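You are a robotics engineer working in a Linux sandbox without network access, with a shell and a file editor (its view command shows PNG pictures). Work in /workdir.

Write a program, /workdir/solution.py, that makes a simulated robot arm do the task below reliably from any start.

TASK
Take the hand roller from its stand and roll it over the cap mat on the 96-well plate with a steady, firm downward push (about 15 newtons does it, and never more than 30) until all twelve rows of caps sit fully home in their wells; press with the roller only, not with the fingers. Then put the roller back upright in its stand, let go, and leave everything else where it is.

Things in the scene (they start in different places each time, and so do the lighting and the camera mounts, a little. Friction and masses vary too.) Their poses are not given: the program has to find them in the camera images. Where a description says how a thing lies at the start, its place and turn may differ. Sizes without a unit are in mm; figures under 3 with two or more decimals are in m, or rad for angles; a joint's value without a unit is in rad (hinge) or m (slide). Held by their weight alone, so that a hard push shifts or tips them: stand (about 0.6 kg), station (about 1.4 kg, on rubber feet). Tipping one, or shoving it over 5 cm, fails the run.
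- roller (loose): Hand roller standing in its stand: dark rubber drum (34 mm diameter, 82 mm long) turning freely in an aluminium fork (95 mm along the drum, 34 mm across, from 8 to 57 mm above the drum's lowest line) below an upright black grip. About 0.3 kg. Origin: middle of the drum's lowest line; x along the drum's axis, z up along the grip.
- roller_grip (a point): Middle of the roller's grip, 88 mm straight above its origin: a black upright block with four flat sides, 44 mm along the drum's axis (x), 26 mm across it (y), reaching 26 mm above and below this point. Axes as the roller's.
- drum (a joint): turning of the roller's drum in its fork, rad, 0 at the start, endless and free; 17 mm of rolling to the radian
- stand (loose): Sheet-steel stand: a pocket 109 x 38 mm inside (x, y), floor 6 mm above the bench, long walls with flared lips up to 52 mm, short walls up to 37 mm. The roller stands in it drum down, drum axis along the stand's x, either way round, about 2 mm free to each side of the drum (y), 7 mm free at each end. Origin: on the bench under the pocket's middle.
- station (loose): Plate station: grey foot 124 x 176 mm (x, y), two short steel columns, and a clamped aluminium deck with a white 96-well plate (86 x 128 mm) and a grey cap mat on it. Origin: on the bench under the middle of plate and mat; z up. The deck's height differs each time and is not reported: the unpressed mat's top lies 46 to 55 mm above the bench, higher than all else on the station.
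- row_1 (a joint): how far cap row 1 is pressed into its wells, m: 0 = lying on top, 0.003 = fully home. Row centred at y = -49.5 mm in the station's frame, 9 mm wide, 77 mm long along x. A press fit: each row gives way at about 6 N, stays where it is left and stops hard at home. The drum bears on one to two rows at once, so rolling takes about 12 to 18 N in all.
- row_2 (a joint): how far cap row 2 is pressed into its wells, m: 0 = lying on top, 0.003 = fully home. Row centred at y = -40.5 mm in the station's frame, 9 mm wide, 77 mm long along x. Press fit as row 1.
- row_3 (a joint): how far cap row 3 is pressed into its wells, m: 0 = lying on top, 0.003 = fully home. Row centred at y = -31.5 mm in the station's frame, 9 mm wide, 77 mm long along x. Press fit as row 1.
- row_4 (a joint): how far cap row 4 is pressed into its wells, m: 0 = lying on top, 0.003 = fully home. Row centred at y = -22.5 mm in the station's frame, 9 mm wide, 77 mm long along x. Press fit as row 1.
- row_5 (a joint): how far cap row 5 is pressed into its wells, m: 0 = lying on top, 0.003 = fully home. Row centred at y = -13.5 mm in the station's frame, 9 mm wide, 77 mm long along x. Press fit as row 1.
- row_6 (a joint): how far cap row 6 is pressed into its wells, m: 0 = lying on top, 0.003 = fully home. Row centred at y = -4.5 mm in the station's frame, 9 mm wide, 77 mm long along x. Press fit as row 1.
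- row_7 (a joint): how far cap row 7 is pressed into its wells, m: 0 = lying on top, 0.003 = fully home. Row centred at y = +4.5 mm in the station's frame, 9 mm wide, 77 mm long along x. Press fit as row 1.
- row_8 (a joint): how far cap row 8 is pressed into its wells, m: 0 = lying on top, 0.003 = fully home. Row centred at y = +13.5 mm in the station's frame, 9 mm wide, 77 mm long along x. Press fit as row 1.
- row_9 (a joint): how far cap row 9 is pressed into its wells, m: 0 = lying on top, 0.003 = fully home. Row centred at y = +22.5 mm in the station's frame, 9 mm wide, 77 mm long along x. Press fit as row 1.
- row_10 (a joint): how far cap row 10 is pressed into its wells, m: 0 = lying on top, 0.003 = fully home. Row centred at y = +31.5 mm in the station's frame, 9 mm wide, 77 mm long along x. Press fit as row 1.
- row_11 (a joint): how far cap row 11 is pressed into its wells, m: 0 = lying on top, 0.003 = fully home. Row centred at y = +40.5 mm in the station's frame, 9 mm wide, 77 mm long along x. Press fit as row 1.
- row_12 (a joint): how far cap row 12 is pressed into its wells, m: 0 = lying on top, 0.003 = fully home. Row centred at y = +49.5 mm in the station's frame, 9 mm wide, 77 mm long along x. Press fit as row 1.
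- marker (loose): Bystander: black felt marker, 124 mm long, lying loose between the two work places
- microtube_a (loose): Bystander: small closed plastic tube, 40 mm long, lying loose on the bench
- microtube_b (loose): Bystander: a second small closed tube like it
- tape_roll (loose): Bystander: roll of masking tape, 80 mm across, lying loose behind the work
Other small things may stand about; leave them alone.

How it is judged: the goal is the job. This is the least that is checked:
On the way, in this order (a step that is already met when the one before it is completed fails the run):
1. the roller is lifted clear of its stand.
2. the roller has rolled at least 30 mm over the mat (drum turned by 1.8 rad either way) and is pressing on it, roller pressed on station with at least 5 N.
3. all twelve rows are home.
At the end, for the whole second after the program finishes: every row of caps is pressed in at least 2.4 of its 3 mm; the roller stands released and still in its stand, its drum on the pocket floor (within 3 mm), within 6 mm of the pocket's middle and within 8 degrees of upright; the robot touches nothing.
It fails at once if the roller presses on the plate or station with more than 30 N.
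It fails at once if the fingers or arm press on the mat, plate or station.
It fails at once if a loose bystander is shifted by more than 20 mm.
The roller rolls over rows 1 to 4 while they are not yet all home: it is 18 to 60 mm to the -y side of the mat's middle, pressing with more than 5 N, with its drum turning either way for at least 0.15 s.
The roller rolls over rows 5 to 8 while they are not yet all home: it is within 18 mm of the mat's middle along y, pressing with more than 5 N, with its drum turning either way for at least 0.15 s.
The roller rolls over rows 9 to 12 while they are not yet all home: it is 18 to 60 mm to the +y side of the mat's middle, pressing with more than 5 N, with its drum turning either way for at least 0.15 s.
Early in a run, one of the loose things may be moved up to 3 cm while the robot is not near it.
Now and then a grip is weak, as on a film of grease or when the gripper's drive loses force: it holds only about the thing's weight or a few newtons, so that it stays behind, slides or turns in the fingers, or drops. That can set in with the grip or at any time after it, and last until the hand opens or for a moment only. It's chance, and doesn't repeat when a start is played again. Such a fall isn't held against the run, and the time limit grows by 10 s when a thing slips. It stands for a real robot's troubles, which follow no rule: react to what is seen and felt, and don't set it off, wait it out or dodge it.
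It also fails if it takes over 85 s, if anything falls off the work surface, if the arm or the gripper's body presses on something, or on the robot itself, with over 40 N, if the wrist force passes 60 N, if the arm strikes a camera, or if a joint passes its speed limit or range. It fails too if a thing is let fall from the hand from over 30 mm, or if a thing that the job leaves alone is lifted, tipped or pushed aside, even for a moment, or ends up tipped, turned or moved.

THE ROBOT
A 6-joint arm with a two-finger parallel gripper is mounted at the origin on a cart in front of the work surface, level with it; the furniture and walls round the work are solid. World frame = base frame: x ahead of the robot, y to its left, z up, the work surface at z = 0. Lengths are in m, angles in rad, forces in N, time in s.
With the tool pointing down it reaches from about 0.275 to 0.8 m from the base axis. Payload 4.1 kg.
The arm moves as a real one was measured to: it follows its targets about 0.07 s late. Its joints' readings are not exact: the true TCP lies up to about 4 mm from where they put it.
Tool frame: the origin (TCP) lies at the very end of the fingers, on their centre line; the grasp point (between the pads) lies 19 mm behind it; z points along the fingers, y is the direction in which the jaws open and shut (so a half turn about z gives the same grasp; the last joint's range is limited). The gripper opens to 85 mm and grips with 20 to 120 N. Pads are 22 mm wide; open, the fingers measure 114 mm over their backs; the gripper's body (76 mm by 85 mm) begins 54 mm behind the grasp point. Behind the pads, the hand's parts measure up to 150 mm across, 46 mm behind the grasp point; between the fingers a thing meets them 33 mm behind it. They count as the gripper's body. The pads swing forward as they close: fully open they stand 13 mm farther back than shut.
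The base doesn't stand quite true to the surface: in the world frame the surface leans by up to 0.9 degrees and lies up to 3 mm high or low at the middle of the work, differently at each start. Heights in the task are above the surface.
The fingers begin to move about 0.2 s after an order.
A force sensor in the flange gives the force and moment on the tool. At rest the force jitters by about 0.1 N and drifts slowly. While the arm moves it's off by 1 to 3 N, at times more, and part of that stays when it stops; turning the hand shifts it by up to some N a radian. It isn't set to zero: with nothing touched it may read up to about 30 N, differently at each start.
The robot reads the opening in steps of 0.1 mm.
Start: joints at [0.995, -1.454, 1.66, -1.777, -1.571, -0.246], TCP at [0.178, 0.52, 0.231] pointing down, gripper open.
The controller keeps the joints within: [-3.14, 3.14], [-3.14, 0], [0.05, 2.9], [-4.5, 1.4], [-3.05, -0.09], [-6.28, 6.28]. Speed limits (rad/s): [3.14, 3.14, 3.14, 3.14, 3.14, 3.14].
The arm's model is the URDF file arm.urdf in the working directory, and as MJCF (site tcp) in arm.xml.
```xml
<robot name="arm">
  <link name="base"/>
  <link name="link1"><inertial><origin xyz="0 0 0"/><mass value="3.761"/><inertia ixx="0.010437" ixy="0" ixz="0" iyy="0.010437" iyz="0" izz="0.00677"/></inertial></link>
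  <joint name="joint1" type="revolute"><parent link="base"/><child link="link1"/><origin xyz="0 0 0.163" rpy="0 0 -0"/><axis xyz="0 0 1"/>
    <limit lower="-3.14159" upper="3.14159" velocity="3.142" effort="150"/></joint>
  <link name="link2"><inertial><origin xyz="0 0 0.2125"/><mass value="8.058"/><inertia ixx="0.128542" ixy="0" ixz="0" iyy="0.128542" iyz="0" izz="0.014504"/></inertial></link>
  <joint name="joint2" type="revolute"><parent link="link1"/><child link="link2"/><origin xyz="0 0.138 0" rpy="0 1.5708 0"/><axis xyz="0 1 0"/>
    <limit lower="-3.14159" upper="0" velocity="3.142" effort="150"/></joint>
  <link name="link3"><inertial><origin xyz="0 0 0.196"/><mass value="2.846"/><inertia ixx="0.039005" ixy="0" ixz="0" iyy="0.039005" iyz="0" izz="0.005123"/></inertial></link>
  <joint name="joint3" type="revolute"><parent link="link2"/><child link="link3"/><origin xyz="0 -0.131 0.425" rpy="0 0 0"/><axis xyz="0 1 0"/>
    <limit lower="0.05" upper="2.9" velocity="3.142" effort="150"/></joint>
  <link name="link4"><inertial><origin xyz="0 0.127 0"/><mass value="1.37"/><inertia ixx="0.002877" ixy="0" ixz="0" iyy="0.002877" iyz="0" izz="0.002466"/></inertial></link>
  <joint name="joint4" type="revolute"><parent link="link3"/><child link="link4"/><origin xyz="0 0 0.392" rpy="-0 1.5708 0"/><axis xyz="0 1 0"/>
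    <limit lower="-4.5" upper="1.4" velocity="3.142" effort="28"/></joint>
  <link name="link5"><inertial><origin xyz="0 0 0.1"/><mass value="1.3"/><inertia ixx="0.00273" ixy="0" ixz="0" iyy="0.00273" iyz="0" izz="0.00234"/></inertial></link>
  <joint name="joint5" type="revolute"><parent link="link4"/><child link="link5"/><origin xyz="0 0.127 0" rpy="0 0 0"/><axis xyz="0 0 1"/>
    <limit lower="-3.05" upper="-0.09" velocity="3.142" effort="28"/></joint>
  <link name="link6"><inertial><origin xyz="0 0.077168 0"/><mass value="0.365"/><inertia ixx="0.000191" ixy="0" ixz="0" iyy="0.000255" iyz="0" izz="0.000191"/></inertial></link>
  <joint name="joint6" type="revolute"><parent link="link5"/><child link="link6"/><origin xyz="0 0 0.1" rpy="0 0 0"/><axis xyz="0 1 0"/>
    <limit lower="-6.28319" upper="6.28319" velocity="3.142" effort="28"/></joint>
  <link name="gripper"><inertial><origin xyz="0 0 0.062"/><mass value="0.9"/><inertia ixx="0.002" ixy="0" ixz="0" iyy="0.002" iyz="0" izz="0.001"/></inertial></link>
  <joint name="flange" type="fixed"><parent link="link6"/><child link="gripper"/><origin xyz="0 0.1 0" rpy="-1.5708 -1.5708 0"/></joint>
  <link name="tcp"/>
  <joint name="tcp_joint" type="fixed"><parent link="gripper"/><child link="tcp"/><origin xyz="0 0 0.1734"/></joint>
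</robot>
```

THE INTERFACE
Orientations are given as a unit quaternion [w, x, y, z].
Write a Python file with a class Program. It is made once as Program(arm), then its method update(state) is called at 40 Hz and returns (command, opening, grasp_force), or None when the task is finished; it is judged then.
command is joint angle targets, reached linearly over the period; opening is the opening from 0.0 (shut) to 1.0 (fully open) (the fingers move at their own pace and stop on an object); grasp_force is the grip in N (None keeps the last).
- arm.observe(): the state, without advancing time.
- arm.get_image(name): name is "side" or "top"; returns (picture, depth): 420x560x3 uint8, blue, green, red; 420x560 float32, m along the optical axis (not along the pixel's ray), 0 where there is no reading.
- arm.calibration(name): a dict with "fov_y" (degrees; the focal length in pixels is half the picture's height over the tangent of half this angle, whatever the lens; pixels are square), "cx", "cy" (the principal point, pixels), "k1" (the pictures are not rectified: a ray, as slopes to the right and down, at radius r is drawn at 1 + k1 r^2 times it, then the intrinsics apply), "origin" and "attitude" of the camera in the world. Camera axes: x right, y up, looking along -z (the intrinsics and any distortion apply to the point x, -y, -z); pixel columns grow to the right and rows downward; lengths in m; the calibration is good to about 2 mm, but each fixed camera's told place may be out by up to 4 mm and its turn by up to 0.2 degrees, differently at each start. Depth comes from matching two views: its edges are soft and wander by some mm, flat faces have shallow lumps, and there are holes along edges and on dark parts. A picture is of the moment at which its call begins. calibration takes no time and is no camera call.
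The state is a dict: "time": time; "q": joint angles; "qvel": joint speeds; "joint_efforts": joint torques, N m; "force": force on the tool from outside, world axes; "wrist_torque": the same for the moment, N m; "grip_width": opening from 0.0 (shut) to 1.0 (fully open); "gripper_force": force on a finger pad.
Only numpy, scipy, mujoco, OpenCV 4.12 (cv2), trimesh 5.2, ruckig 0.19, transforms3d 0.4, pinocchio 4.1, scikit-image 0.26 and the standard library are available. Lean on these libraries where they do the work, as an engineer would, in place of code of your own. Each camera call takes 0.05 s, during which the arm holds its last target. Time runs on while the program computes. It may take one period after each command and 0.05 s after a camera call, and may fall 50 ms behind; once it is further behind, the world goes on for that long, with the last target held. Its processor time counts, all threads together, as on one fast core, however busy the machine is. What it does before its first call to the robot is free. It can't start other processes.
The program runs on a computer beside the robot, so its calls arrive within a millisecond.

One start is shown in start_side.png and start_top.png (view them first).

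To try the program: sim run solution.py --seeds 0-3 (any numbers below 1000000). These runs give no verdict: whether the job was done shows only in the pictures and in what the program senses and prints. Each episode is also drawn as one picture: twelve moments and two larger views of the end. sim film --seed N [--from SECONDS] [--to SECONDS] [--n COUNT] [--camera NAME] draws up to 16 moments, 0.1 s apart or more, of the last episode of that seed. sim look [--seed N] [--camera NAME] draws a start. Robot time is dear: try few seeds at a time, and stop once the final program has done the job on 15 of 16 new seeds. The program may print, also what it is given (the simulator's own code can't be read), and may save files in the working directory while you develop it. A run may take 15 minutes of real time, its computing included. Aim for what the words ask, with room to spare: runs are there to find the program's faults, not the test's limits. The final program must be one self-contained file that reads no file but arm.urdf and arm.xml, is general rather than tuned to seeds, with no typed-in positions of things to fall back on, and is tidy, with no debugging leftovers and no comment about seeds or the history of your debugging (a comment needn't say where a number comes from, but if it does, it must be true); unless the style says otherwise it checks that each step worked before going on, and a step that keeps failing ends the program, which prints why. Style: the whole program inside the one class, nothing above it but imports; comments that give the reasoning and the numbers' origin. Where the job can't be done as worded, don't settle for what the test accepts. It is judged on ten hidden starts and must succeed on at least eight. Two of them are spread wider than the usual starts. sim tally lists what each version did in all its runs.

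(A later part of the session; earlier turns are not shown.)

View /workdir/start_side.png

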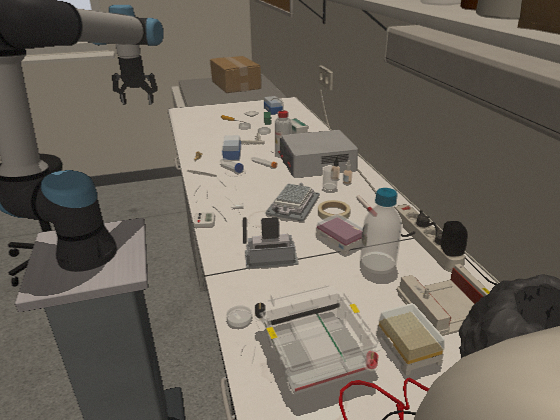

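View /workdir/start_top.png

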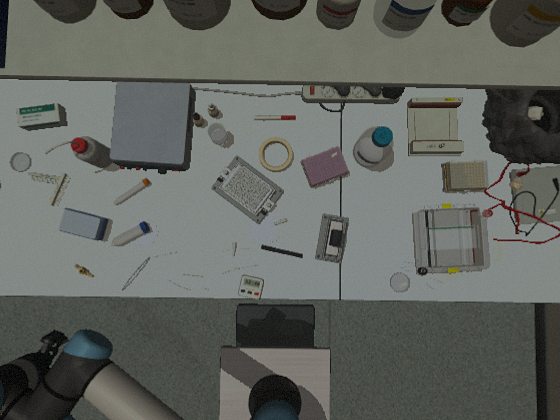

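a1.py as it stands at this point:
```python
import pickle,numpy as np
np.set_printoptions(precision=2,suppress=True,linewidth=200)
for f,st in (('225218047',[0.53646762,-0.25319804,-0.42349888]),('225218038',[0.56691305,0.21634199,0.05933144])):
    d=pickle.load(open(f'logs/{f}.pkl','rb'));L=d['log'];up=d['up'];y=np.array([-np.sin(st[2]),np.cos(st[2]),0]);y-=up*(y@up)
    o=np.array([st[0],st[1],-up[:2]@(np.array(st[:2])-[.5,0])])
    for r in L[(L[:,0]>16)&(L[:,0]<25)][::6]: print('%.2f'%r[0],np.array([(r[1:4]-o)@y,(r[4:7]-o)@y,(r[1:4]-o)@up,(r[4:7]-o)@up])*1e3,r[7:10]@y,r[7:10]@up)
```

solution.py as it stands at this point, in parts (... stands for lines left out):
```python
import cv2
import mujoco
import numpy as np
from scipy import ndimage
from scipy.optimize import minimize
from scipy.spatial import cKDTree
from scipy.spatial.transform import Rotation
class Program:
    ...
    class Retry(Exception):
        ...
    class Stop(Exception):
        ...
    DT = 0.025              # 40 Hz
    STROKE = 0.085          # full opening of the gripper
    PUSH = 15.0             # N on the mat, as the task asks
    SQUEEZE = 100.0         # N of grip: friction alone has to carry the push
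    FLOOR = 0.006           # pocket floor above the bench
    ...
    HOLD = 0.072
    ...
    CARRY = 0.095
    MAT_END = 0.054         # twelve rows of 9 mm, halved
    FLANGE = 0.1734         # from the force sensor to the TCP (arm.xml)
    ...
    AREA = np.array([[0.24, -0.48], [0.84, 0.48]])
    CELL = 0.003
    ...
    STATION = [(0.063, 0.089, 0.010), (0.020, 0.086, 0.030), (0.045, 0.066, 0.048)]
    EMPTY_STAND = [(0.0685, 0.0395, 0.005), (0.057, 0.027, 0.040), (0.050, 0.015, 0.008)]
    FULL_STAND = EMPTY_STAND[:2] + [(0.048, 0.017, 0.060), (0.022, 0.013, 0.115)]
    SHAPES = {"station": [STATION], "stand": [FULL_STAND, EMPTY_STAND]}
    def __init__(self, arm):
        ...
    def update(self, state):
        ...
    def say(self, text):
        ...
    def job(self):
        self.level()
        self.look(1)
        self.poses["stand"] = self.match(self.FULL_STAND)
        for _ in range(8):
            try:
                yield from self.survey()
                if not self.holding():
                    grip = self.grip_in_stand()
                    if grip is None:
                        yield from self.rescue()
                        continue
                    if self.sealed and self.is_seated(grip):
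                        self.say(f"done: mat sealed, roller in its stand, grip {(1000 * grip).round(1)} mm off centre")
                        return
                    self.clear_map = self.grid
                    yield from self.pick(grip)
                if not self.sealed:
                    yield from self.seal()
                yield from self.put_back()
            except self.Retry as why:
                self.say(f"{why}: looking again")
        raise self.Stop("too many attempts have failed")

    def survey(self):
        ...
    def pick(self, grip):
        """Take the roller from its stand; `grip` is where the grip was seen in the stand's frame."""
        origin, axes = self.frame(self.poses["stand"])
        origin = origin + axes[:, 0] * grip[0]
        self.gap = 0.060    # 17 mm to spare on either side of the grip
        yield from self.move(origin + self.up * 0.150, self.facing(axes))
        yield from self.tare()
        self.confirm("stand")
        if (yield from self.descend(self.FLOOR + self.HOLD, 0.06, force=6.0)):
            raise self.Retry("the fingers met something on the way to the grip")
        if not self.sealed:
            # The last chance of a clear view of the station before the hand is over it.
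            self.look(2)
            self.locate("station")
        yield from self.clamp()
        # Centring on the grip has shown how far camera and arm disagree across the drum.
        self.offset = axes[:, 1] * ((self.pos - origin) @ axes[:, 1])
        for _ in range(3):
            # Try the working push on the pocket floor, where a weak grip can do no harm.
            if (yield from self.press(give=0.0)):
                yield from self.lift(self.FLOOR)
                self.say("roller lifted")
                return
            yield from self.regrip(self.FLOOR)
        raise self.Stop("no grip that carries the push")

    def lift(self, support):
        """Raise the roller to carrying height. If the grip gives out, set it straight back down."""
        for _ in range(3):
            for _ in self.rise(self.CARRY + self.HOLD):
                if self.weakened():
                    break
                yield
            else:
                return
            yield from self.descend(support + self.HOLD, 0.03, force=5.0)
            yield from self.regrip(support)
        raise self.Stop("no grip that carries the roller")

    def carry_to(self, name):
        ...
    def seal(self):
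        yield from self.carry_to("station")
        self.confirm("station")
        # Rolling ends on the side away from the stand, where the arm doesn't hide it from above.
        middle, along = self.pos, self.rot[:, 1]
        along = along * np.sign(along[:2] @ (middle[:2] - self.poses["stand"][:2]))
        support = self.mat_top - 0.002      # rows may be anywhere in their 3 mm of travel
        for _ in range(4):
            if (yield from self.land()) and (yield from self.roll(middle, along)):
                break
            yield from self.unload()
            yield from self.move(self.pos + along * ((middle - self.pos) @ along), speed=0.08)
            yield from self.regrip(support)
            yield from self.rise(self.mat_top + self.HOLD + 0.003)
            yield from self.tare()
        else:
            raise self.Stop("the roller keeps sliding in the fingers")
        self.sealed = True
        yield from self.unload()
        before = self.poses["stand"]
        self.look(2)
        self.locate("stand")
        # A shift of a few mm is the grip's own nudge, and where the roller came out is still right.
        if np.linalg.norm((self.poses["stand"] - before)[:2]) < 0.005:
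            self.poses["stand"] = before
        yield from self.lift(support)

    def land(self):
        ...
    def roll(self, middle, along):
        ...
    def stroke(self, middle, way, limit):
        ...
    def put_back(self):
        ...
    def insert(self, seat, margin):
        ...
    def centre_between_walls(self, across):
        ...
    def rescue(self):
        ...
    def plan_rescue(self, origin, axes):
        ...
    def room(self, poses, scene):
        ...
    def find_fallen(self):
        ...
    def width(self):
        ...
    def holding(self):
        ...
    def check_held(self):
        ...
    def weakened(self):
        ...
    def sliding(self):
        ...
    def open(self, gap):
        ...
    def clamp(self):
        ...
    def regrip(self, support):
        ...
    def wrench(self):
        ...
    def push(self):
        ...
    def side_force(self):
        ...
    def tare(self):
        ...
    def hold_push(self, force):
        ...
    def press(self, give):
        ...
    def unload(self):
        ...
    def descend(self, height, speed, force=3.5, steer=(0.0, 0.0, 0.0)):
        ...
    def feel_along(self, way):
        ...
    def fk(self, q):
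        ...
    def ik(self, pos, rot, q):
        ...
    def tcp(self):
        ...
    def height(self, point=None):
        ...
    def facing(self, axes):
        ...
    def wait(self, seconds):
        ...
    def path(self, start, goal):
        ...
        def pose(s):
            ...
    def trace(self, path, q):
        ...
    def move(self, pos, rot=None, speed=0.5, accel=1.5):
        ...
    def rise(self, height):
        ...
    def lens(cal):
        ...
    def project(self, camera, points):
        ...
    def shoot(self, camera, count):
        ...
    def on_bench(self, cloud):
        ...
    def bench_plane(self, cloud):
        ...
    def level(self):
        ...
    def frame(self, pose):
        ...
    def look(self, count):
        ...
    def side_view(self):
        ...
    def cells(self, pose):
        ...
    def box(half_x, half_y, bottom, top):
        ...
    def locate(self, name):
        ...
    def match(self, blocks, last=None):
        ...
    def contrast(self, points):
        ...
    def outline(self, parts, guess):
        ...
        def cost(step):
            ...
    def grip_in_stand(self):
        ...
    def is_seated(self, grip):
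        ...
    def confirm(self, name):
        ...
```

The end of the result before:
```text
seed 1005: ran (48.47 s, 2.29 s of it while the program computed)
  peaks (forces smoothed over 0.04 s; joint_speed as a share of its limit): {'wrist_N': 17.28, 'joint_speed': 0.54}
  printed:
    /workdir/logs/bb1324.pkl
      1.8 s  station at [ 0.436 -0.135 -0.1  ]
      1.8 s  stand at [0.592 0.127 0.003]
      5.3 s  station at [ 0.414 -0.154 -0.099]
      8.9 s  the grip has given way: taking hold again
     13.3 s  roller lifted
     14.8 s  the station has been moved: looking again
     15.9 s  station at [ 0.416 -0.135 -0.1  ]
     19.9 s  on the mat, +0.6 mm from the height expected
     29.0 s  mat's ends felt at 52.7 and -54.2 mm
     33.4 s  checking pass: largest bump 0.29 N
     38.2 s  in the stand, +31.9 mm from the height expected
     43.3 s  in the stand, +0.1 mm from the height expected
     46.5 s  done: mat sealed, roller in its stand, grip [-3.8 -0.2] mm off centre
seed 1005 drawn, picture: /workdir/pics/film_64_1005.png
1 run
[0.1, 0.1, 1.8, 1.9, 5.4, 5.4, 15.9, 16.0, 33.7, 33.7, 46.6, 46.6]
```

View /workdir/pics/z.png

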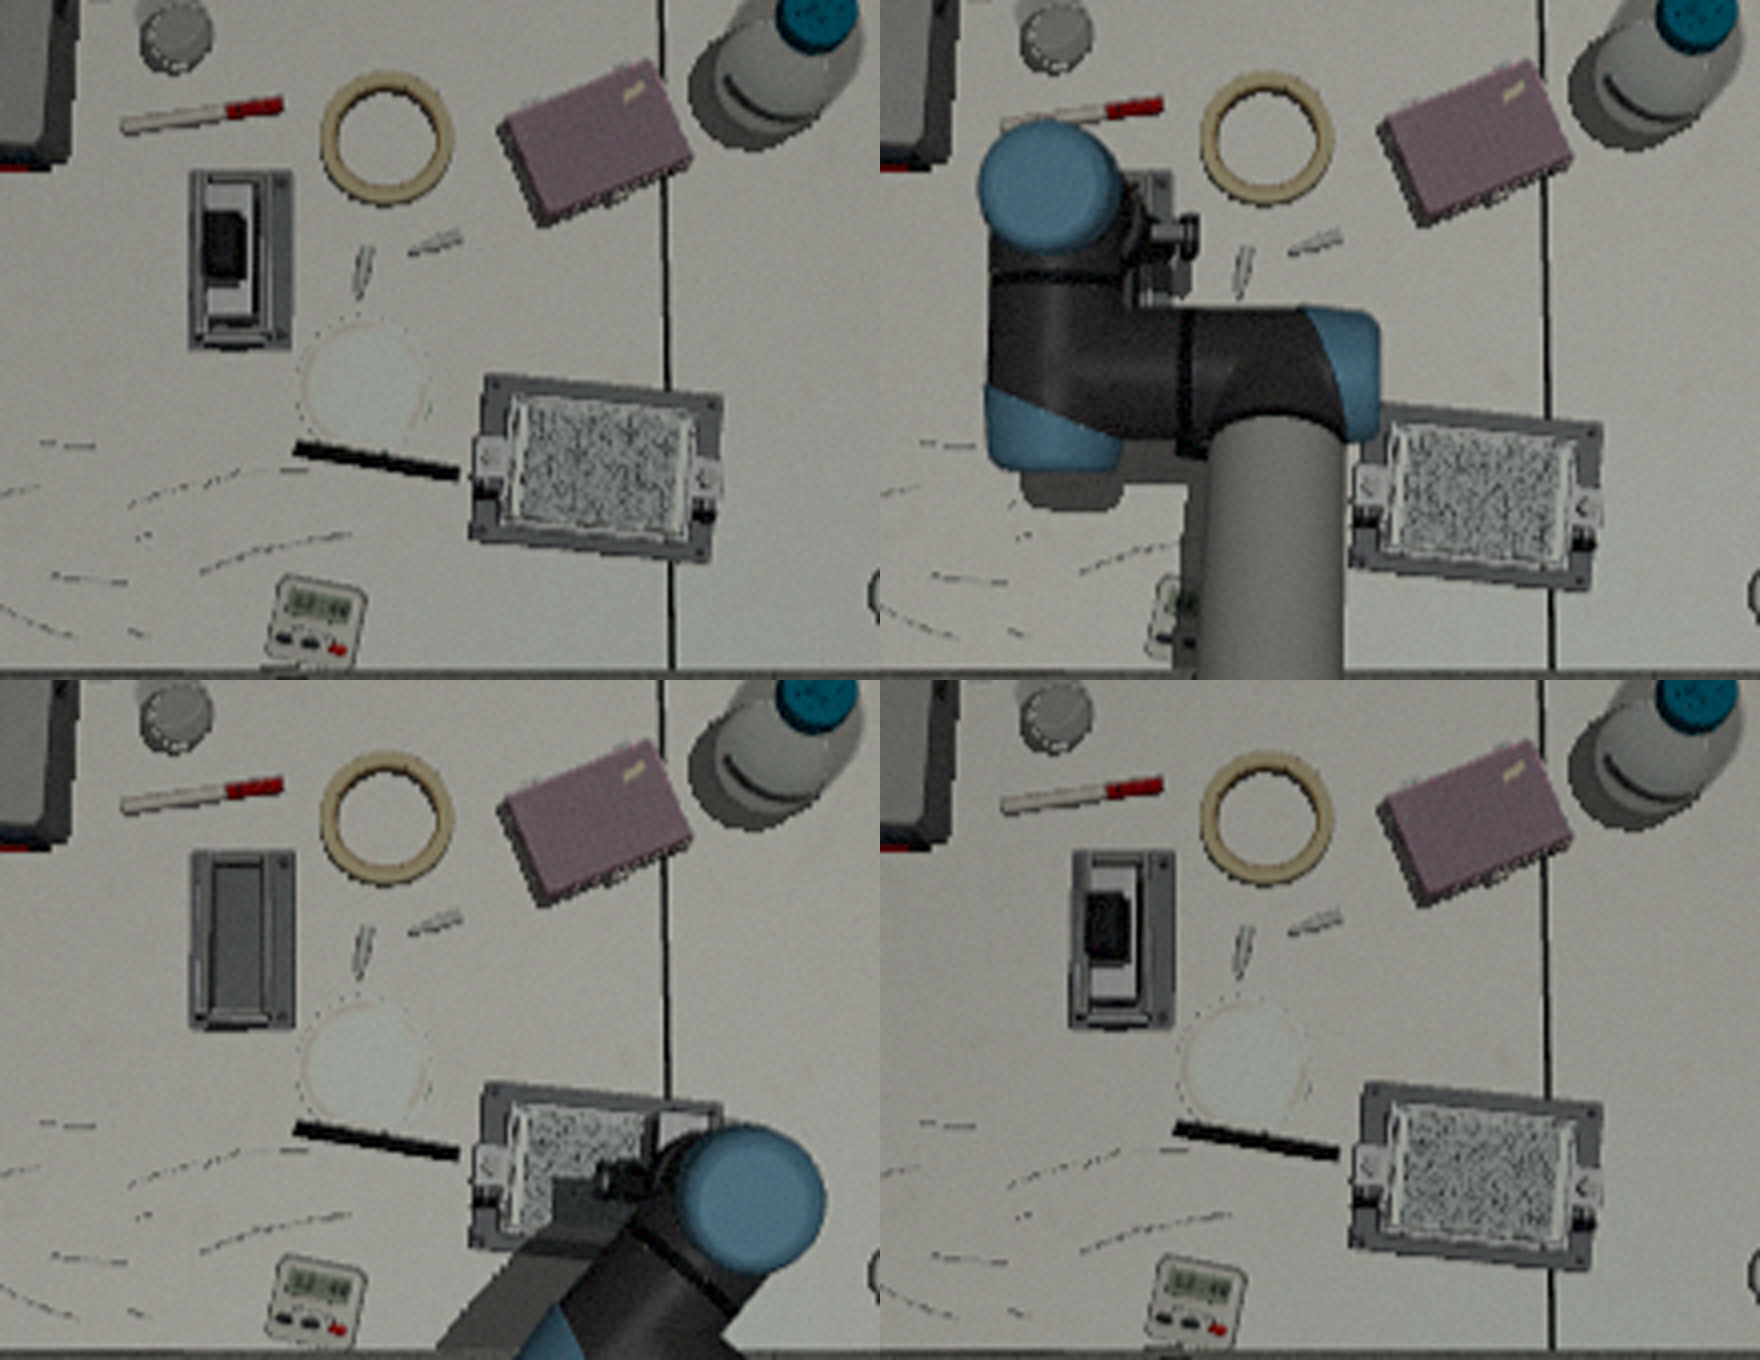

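```bash
cd /workdir; python3 - <<'E'
import pickle,numpy as np
for f in('bb1324','a727ed'):
    d=pickle.load(open(f'logs/{f}.pkl','rb'));L=d['log'];t=[a for a,n in d['notes'] if 'given' in n][0];m=(L[:,0]>t-.9)&(L[:,0]<t+.3);print(f,L[m,14][::3].round(),(L[m,7:10]@d['up'])[::3].round())
s=open('solution.py').read()
def sub(a,b):
    global s
    assert s.count(a)==1,(a,s.count(a)); s=s.replace(a,b)
sub('''        if not self.sealed:
            # The last chance of a clear view of the station before the hand is over it.
''','''        if not self.sealed and "station" not in self.moved:
            # The last view of the station from above before the hand is over it. The arm may hide
            # part of it, so the result is confirmed from the side before it is relied on.
''')
sub('''        # Centring on the grip has shown how far camera and arm disagree across the drum.
        self.offset = axes[:, 1] * ((self.pos - origin) @ axes[:, 1])
        for _ in range(3):''','''        for _ in range(3):''')
sub('''                yield from self.lift(self.FLOOR)
''','''                yield from self.lift(self.FLOOR)
                # Centring on the grip has shown how far camera and arm disagree across the drum.
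                self.offset = axes[:, 1] * ((self.pos - origin) @ axes[:, 1])
''')
sub('''        # A shift of a few mm is the grip's own nudge, and where the roller came out is still right.
        if np.linalg.norm((self.poses["stand"] - before)[:2]) < 0.005:
            self.poses["stand"] = before
        yield from self.lift(support)
''','''        shift = np.linalg.norm((self.poses["stand"] - before)[:2])
        self.poses["stand"] = before
        yield from self.lift(support)
        # A shift of a few mm is the grip's own nudge, and where the roller came out is still right.
        if shift > 0.005:
            raise self.Retry("the stand seems to have been moved")
''')
open('solution.py','w').write(s)
E
sim run solution.py --seeds 2000-2007 | tee r4.txt | grep -v drawn
```

```text
bb1324 [98. 98. 98. 98. 98. 98. 98. 98. 98. 98. 98. 98. 98. 98. 98. 98.] [1. 2. 4. 7. 8. 8. 8. 8. 8. 8. 8. 8. 8. 7. 4. 4.]
a727ed [78. 98. 98. 98. 98. 98. 98. 98. 98. 99. 99. 99. 33. 20. 20.  0.] [ 2.  3.  2.  3.  3.  4.  8. 11. 14. 14. 15.  9.  3.  2.  2.  0.]
seed 2000: ran (40.14 s, 1.89 s of it while the program computed)
  peaks (forces smoothed over 0.04 s; joint_speed as a share of its limit): {'wrist_N': 17.02, 'joint_speed': 0.57}
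  printed:
      2.6 s  station at [0.531 0.229 0.292]
      2.6 s  stand at [ 0.448 -0.195 -0.085]
      9.6 s  roller lifted
     13.7 s  on the mat, -0.0 mm from the height expected
     23.3 s  mat's ends felt at 53.3 and -54.0 mm
     27.7 s  checking pass: largest bump 0.38 N
     35.2 s  in the stand, +0.0 mm from the height expected
     38.3 s  done: mat sealed, roller in its stand, grip [-0.   2.8] mm off centre
seed 2001: ran (40.54 s, 1.89 s of it while the program computed)
  peaks (forces smoothed over 0.04 s; joint_speed as a share of its limit): {'wrist_N': 16.33, 'joint_speed': 0.57}
  printed:
      2.5 s  station at [0.524 0.242 0.592]
      2.5 s  stand at [ 0.489 -0.221  0.261]
      5.8 s  station at [0.531 0.256 0.589]
      9.8 s  roller lifted
     14.3 s  on the mat, -1.5 mm from the height expected
     23.5 s  mat's ends felt at 51.3 and -55.6 mm
     27.8 s  checking pass: largest bump 0.46 N
     28.3 s  stand at [ 0.488 -0.219  0.266]
     35.5 s  in the stand, +0.0 mm from the height expected
     38.6 s  stand at [ 0.488 -0.219  0.266]
     38.6 s  done: mat sealed, roller in its stand, grip [0.5 2. ] mm off centre
seed 2002: ran (39.96 s, 1.68 s of it while the program computed)
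  peaks (forces smoothed over 0.04 s; joint_speed as a share of its limit): {'wrist_N': 16.72, 'joint_speed': 0.57}
  printed:
      2.4 s  station at [ 0.495  0.208 -0.355]
      2.4 s  stand at [ 0.449 -0.21  -0.286]
      5.7 s  station at [ 0.48   0.223 -0.35 ]
      9.5 s  roller lifted
     13.8 s  on the mat, +0.7 mm from the height expected
     23.1 s  mat's ends felt at 51.8 and -55.4 mm
     27.5 s  checking pass: largest bump 0.40 N
     35.1 s  in the stand, -1.5 mm from the height expected
     38.1 s  done: mat sealed, roller in its stand, grip [-0.2  2.7] mm off centre
seed 2003: ran (39.71 s, 1.68 s of it while the program computed)
  peaks (forces smoothed over 0.04 s; joint_speed as a share of its limit): {'wrist_N': 16.25, 'joint_speed': 0.57}
  printed:
      2.6 s  station at [ 0.513  0.161 -0.069]
      2.6 s  stand at [ 0.417 -0.227 -0.241]
      5.8 s  station at [ 0.534  0.153 -0.068]
      9.6 s  roller lifted
     13.8 s  on the mat, +0.5 mm from the height expected
     23.0 s  mat's ends felt at 54.9 and -51.8 mm
     27.4 s  checking pass: largest bump 0.38 N
     34.9 s  in the stand, -1.5 mm from the height expected
     37.9 s  done: mat sealed, roller in its stand, grip [-0.5  0.7] mm off centre
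seed 2004: ran (39.37 s, 1.72 s of it while the program computed)
  peaks (forces smoothed over 0.04 s; joint_speed as a share of its limit): {'wrist_N': 17.17, 'joint_speed': 0.58}
  printed:
      2.5 s  station at [ 0.577  0.031 -0.259]
      2.5 s  stand at [ 0.423 -0.257  0.05 ]
      9.8 s  roller lifted
     13.8 s  on the mat, +0.2 mm from the height expected
     22.9 s  mat's ends felt at 51.9 and -55.3 mm
     27.3 s  checking pass: largest bump 0.39 N
     34.5 s  in the stand, -1.4 mm from the height expected
     37.5 s  done: mat sealed, roller in its stand, grip [0.2 2.3] mm off centre
seed 2005: ran (39.27 s, 1.64 s of it while the program computed)
  peaks (forces smoothed over 0.04 s; joint_speed as a share of its limit): {'wrist_N': 16.98, 'joint_speed': 0.53}
  printed:
      1.8 s  station at [ 0.515 -0.225  0.514]
      1.8 s  stand at [0.552 0.143 0.165]
      9.0 s  roller lifted
     12.9 s  on the mat, +0.6 mm from the height expected
     22.6 s  mat's ends felt at 55.0 and -51.3 mm
     27.0 s  checking pass: largest bump 0.31 N
     34.2 s  in the stand, +0.1 mm from the height expected
     37.4 s  done: mat sealed, roller in its stand, grip [-0.1  2.9] mm off centre
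seed 2006: ran (38.79 s, 1.62 s of it while the program computed)
  peaks (forces smoothed over 0.04 s; joint_speed as a share of its limit): {'wrist_N': 17.24, 'joint_speed': 0.51}
  printed:
      1.7 s  station at [ 0.461 -0.108  0.234]
      1.7 s  stand at [ 0.563  0.199 -0.078]
      9.2 s  roller lifted
     12.9 s  on the mat, -0.1 mm from the height expected
     22.2 s  mat's ends felt at 53.1 and -53.5 mm
     26.7 s  checking pass: largest bump 0.40 N
     33.7 s  in the stand, -1.4 mm from the height expected
     36.9 s  done: mat sealed, roller in its stand, grip [-0.2  1.1] mm off centre
seed 2007: ran (43.08 s, 1.71 s of it while the program computed)
  peaks (forces smoothed over 0.04 s; joint_speed as a share of its limit): {'wrist_N': 16.07, 'joint_speed': 0.59}
  printed:
      3.6 s  station at [0.537 0.203 0.302]
      3.6 s  stand at [ 0.456 -0.104 -0.357]
     10.0 s  the grip has given way: taking hold again
     13.9 s  roller lifted
     17.5 s  on the mat, +1.8 mm from the height expected
     26.8 s  mat's ends felt at 51.7 and -55.2 mm
     31.2 s  checking pass: largest bump 0.31 N
     38.2 s  in the stand, +0.0 mm from the height expected
     41.1 s  done: mat sealed, roller in its stand, grip [0.4 0.4] mm off centre
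8 run
```

```bash
cd /workdir; sim run solution.py --seeds 2008-2015 | tee r5.txt; sim tally | tail -30
```

```text
seed 2008: ran (38.43 s, 1.63 s of it while the program computed)
  peaks (forces smoothed over 0.04 s; joint_speed as a share of its limit): {'wrist_N': 16.06, 'joint_speed': 0.62}
  printed:
      2.2 s  station at [ 0.573  0.093 -0.693]
      5.3 s  station at [ 0.561  0.113 -0.692]
      9.1 s  roller lifted
     13.3 s  on the mat, -1.1 mm from the height expected
     21.8 s  mat's ends felt at 57.8 and -49.6 mm
     26.2 s  checking pass: largest bump 0.25 N
     33.7 s  in the stand, -1.4 mm from the height expected
     36.6 s  done: mat sealed, roller in its stand, grip [0.  0.7] mm off centre
seed 2009: ran (39.1 s, 1.62 s of it while the program computed)
  peaks (forces smoothed over 0.04 s; joint_speed as a share of its limit): {'wrist_N': 16.89, 'joint_speed': 0.49}
  printed:
      1.7 s  station at [ 0.476 -0.224  0.268]
      4.9 s  station at [ 0.461 -0.246  0.272]
      8.8 s  roller lifted
     13.1 s  on the mat, -1.0 mm from the height expected
     21.9 s  mat's ends felt at 56.8 and -50.0 mm
     26.3 s  checking pass: largest bump 0.33 N
     34.1 s  in the stand, -1.5 mm from the height expected
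     37.2 s  done: mat sealed, roller in its stand, grip [0.  3.2] mm off centre
seed 2010: ran (38.94 s, 1.74 s of it while the program computed)
  peaks (forces smoothed over 0.04 s; joint_speed as a share of its limit): {'wrist_N': 16.48, 'joint_speed': 0.46}
  printed:
      1.8 s  station at [ 0.521 -0.081 -0.15 ]
      1.8 s  stand at [0.495 0.272 0.327]
      5.1 s  station at [ 0.52  -0.058 -0.152]
      9.1 s  roller lifted
     12.8 s  on the mat, +0.2 mm from the height expected
     22.4 s  mat's ends felt at 54.3 and -52.4 mm
     26.8 s  checking pass: largest bump 0.44 N
     33.9 s  in the stand, -1.5 mm from the height expected
     37.0 s  done: mat sealed, roller in its stand, grip [0.3 2.9] mm off centre
seed 2011: ran (40.88 s, 1.7 s of it while the program computed)
  peaks (forces smoothed over 0.04 s; joint_speed as a share of its limit): {'wrist_N': 15.89, 'joint_speed': 0.62}
  printed:
      2.5 s  station at [ 0.54   0.175 -0.546]
      9.8 s  roller lifted
     14.2 s  on the mat, -1.3 mm from the height expected
     23.8 s  mat's ends felt at 54.0 and -53.0 mm
     28.2 s  checking pass: largest bump 0.43 N
     35.8 s  in the stand, -1.5 mm from the height expected
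     38.9 s  done: mat sealed, roller in its stand, grip [-0.6  2.1] mm off centre
seed 2012: ran (37.71 s, 1.56 s of it while the program computed)
  peaks (forces smoothed over 0.04 s; joint_speed as a share of its limit): {'wrist_N': 17.02, 'joint_speed': 0.49}
  printed:
      1.7 s  station at [ 0.435 -0.139  0.065]
      4.8 s  station at [ 0.45  -0.119  0.068]
      8.6 s  roller lifted
     12.3 s  on the mat, +1.5 mm from the height expected
     21.6 s  mat's ends felt at 53.1 and -53.6 mm
     26.0 s  checking pass: largest bump 0.38 N
     32.8 s  in the stand, +0.1 mm from the height expected
     35.8 s  done: mat sealed, roller in its stand, grip [-0.2  0.3] mm off centre
seed 2013: ran (38.59 s, 1.69 s of it while the program computed)
  peaks (forces smoothed over 0.04 s; joint_speed as a share of its limit): {'wrist_N': 16.39, 'joint_speed': 0.57}
  printed:
      2.4 s  station at [0.563 0.082 0.15 ]
      9.4 s  roller lifted
     13.0 s  on the mat, +3.3 mm from the height expected
     22.3 s  mat's ends felt at 55.3 and -52.1 mm
     26.7 s  checking pass: largest bump 0.32 N
     33.7 s  in the stand, +0.1 mm from the height expected
     36.7 s  done: mat sealed, roller in its stand, grip [ 0.3 -2.5] mm off centre
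seed 2014: ran (39.5 s, 1.75 s of it while the program computed)
  peaks (forces smoothed over 0.04 s; joint_speed as a share of its limit): {'wrist_N': 16.31, 'joint_speed': 0.51}
  printed:
      1.8 s  station at [ 0.516 -0.117  0.403]
      1.8 s  stand at [0.565 0.21  0.243]
      5.3 s  station at [ 0.496 -0.131  0.399]
      9.2 s  roller lifted
     13.4 s  on the mat, -1.3 mm from the height expected
     22.7 s  mat's ends felt at 53.2 and -53.4 mm
     27.1 s  checking pass: largest bump 0.54 N
     34.4 s  in the stand, -1.4 mm from the height expected
     37.6 s  done: mat sealed, roller in its stand, grip [-0.2 -2.5] mm off centre
seed 2015: ran (39.88 s, 1.48 s of it while the program computed)
  peaks (forces smoothed over 0.04 s; joint_speed as a share of its limit): {'wrist_N': 16.01, 'joint_speed': 0.57}
  printed:
      2.4 s  station at [0.394 0.209 0.684]
      2.4 s  stand at [ 0.472 -0.222  0.331]
      9.5 s  roller lifted
     13.9 s  on the mat, -0.3 mm from the height expected
     23.2 s  mat's ends felt at 54.6 and -52.7 mm
     27.5 s  checking pass: largest bump 0.38 N
     35.0 s  in the stand, -1.4 mm from the height expected
     38.0 s  done: mat sealed, roller in its stand, grip [-0.1  1.2] mm off centre
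seed 2008 drawn, picture: /workdir/pics/film_80_2008.png
seed 2009 drawn, picture: /workdir/pics/film_80_2009.png
seed 2010 drawn, picture: /workdir/pics/film_80_2010.png
seed 2011 drawn, picture: /workdir/pics/film_80_2011.png
seed 2012 drawn, picture: /workdir/pics/film_80_2012.png
seed 2013 drawn, picture: /workdir/pics/film_80_2013.png
seed 2014 drawn, picture: /workdir/pics/film_80_2014.png
seed 2015 drawn, picture: /workdir/pics/film_80_2015.png
8 run
version 1, grab.py: 20 runs, on seeds 0-19; peak wrist force 0 N, highest fall 0 mm, largest shift of a thing to be left alone 0 mm
version 2, dev.py: 4 runs, on seeds 0-1; peak wrist force 22 N, highest fall 0 mm, largest shift of a thing to be left alone 0 mm
version 3, dev.py: 4 runs, on seeds 2-5; peak wrist force 15 N, highest fall 0 mm, largest shift of a thing to be left alone 0 mm
version 4, drop.py: 9 runs, on seeds 6-9; peak wrist force 17 N, highest fall 75 mm, largest shift of a thing to be left alone 38 mm
version 5, dev.py: 12 runs, on seeds 20-31; peak wrist force 18 N, highest fall 1 mm, largest shift of a thing to be left alone 0 mm
version 6, dev.py: 3 runs, on seeds 21,24,1005; peak wrist force 17 N, highest fall 0 mm, largest shift of a thing to be left alone 0 mm
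version 7, skew.py: 4 runs, on seeds 22-23; peak wrist force 21 N, highest fall 0 mm, largest shift of a thing to be left alone 0 mm
version 8, solution.py: 8 runs, on seeds 1000-1007; peak wrist force 17 N, highest fall 0 mm, largest shift of a thing to be left alone 0 mm
version 9, solution.py as it stands: 16 runs, on seeds 2000-2015; peak wrist force 17 N, highest fall 0 mm, largest shift of a thing to be left alone 0 mm
```

View /workdir/pics/film_80_2015.png

```bash
cd /workdir; mkdir -p dev_scratch; for f in *.py *.pkl r?.txt data logs; do [ "$f" != solution.py ] && mv "$f" dev_scratch/; done; rm -rf __pycache__; ls; grep -n -i -E "seed|debug|pickle|open\(.*\.(pkl|txt)" solution.py; head -10 solution.py
```

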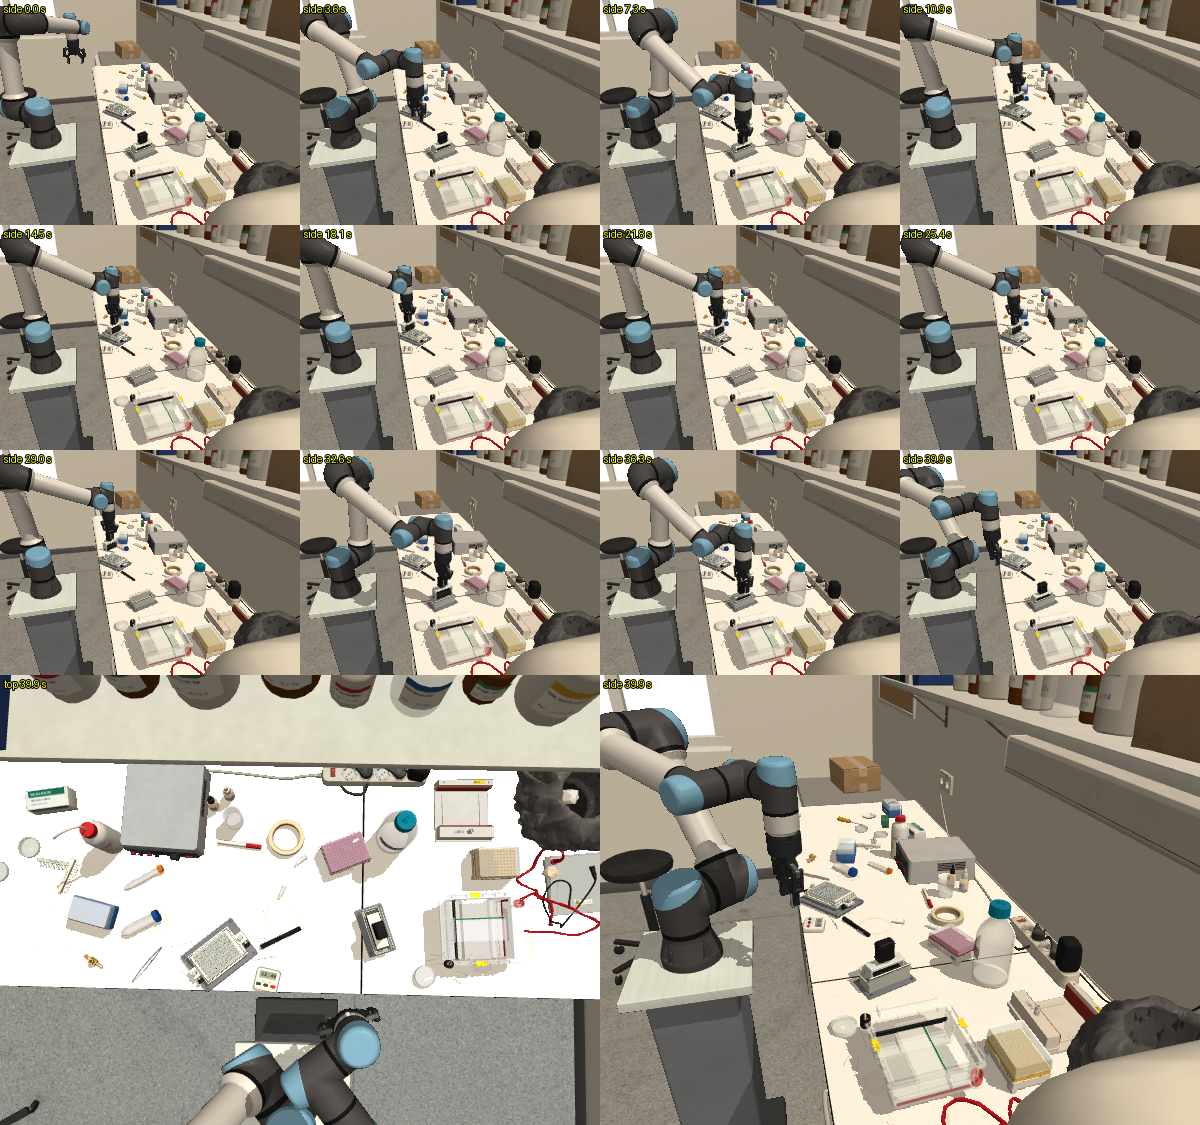

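```text
arm.urdf
arm.xml
dev_scratch
pics
solution.py
start_side.png
start_top.png
import cv2
import mujoco
import numpy as np
from scipy import ndimage
from scipy.optimize import minimize
from scipy.spatial import cKDTree
from scipy.spatial.transform import Rotation


class Program:
```

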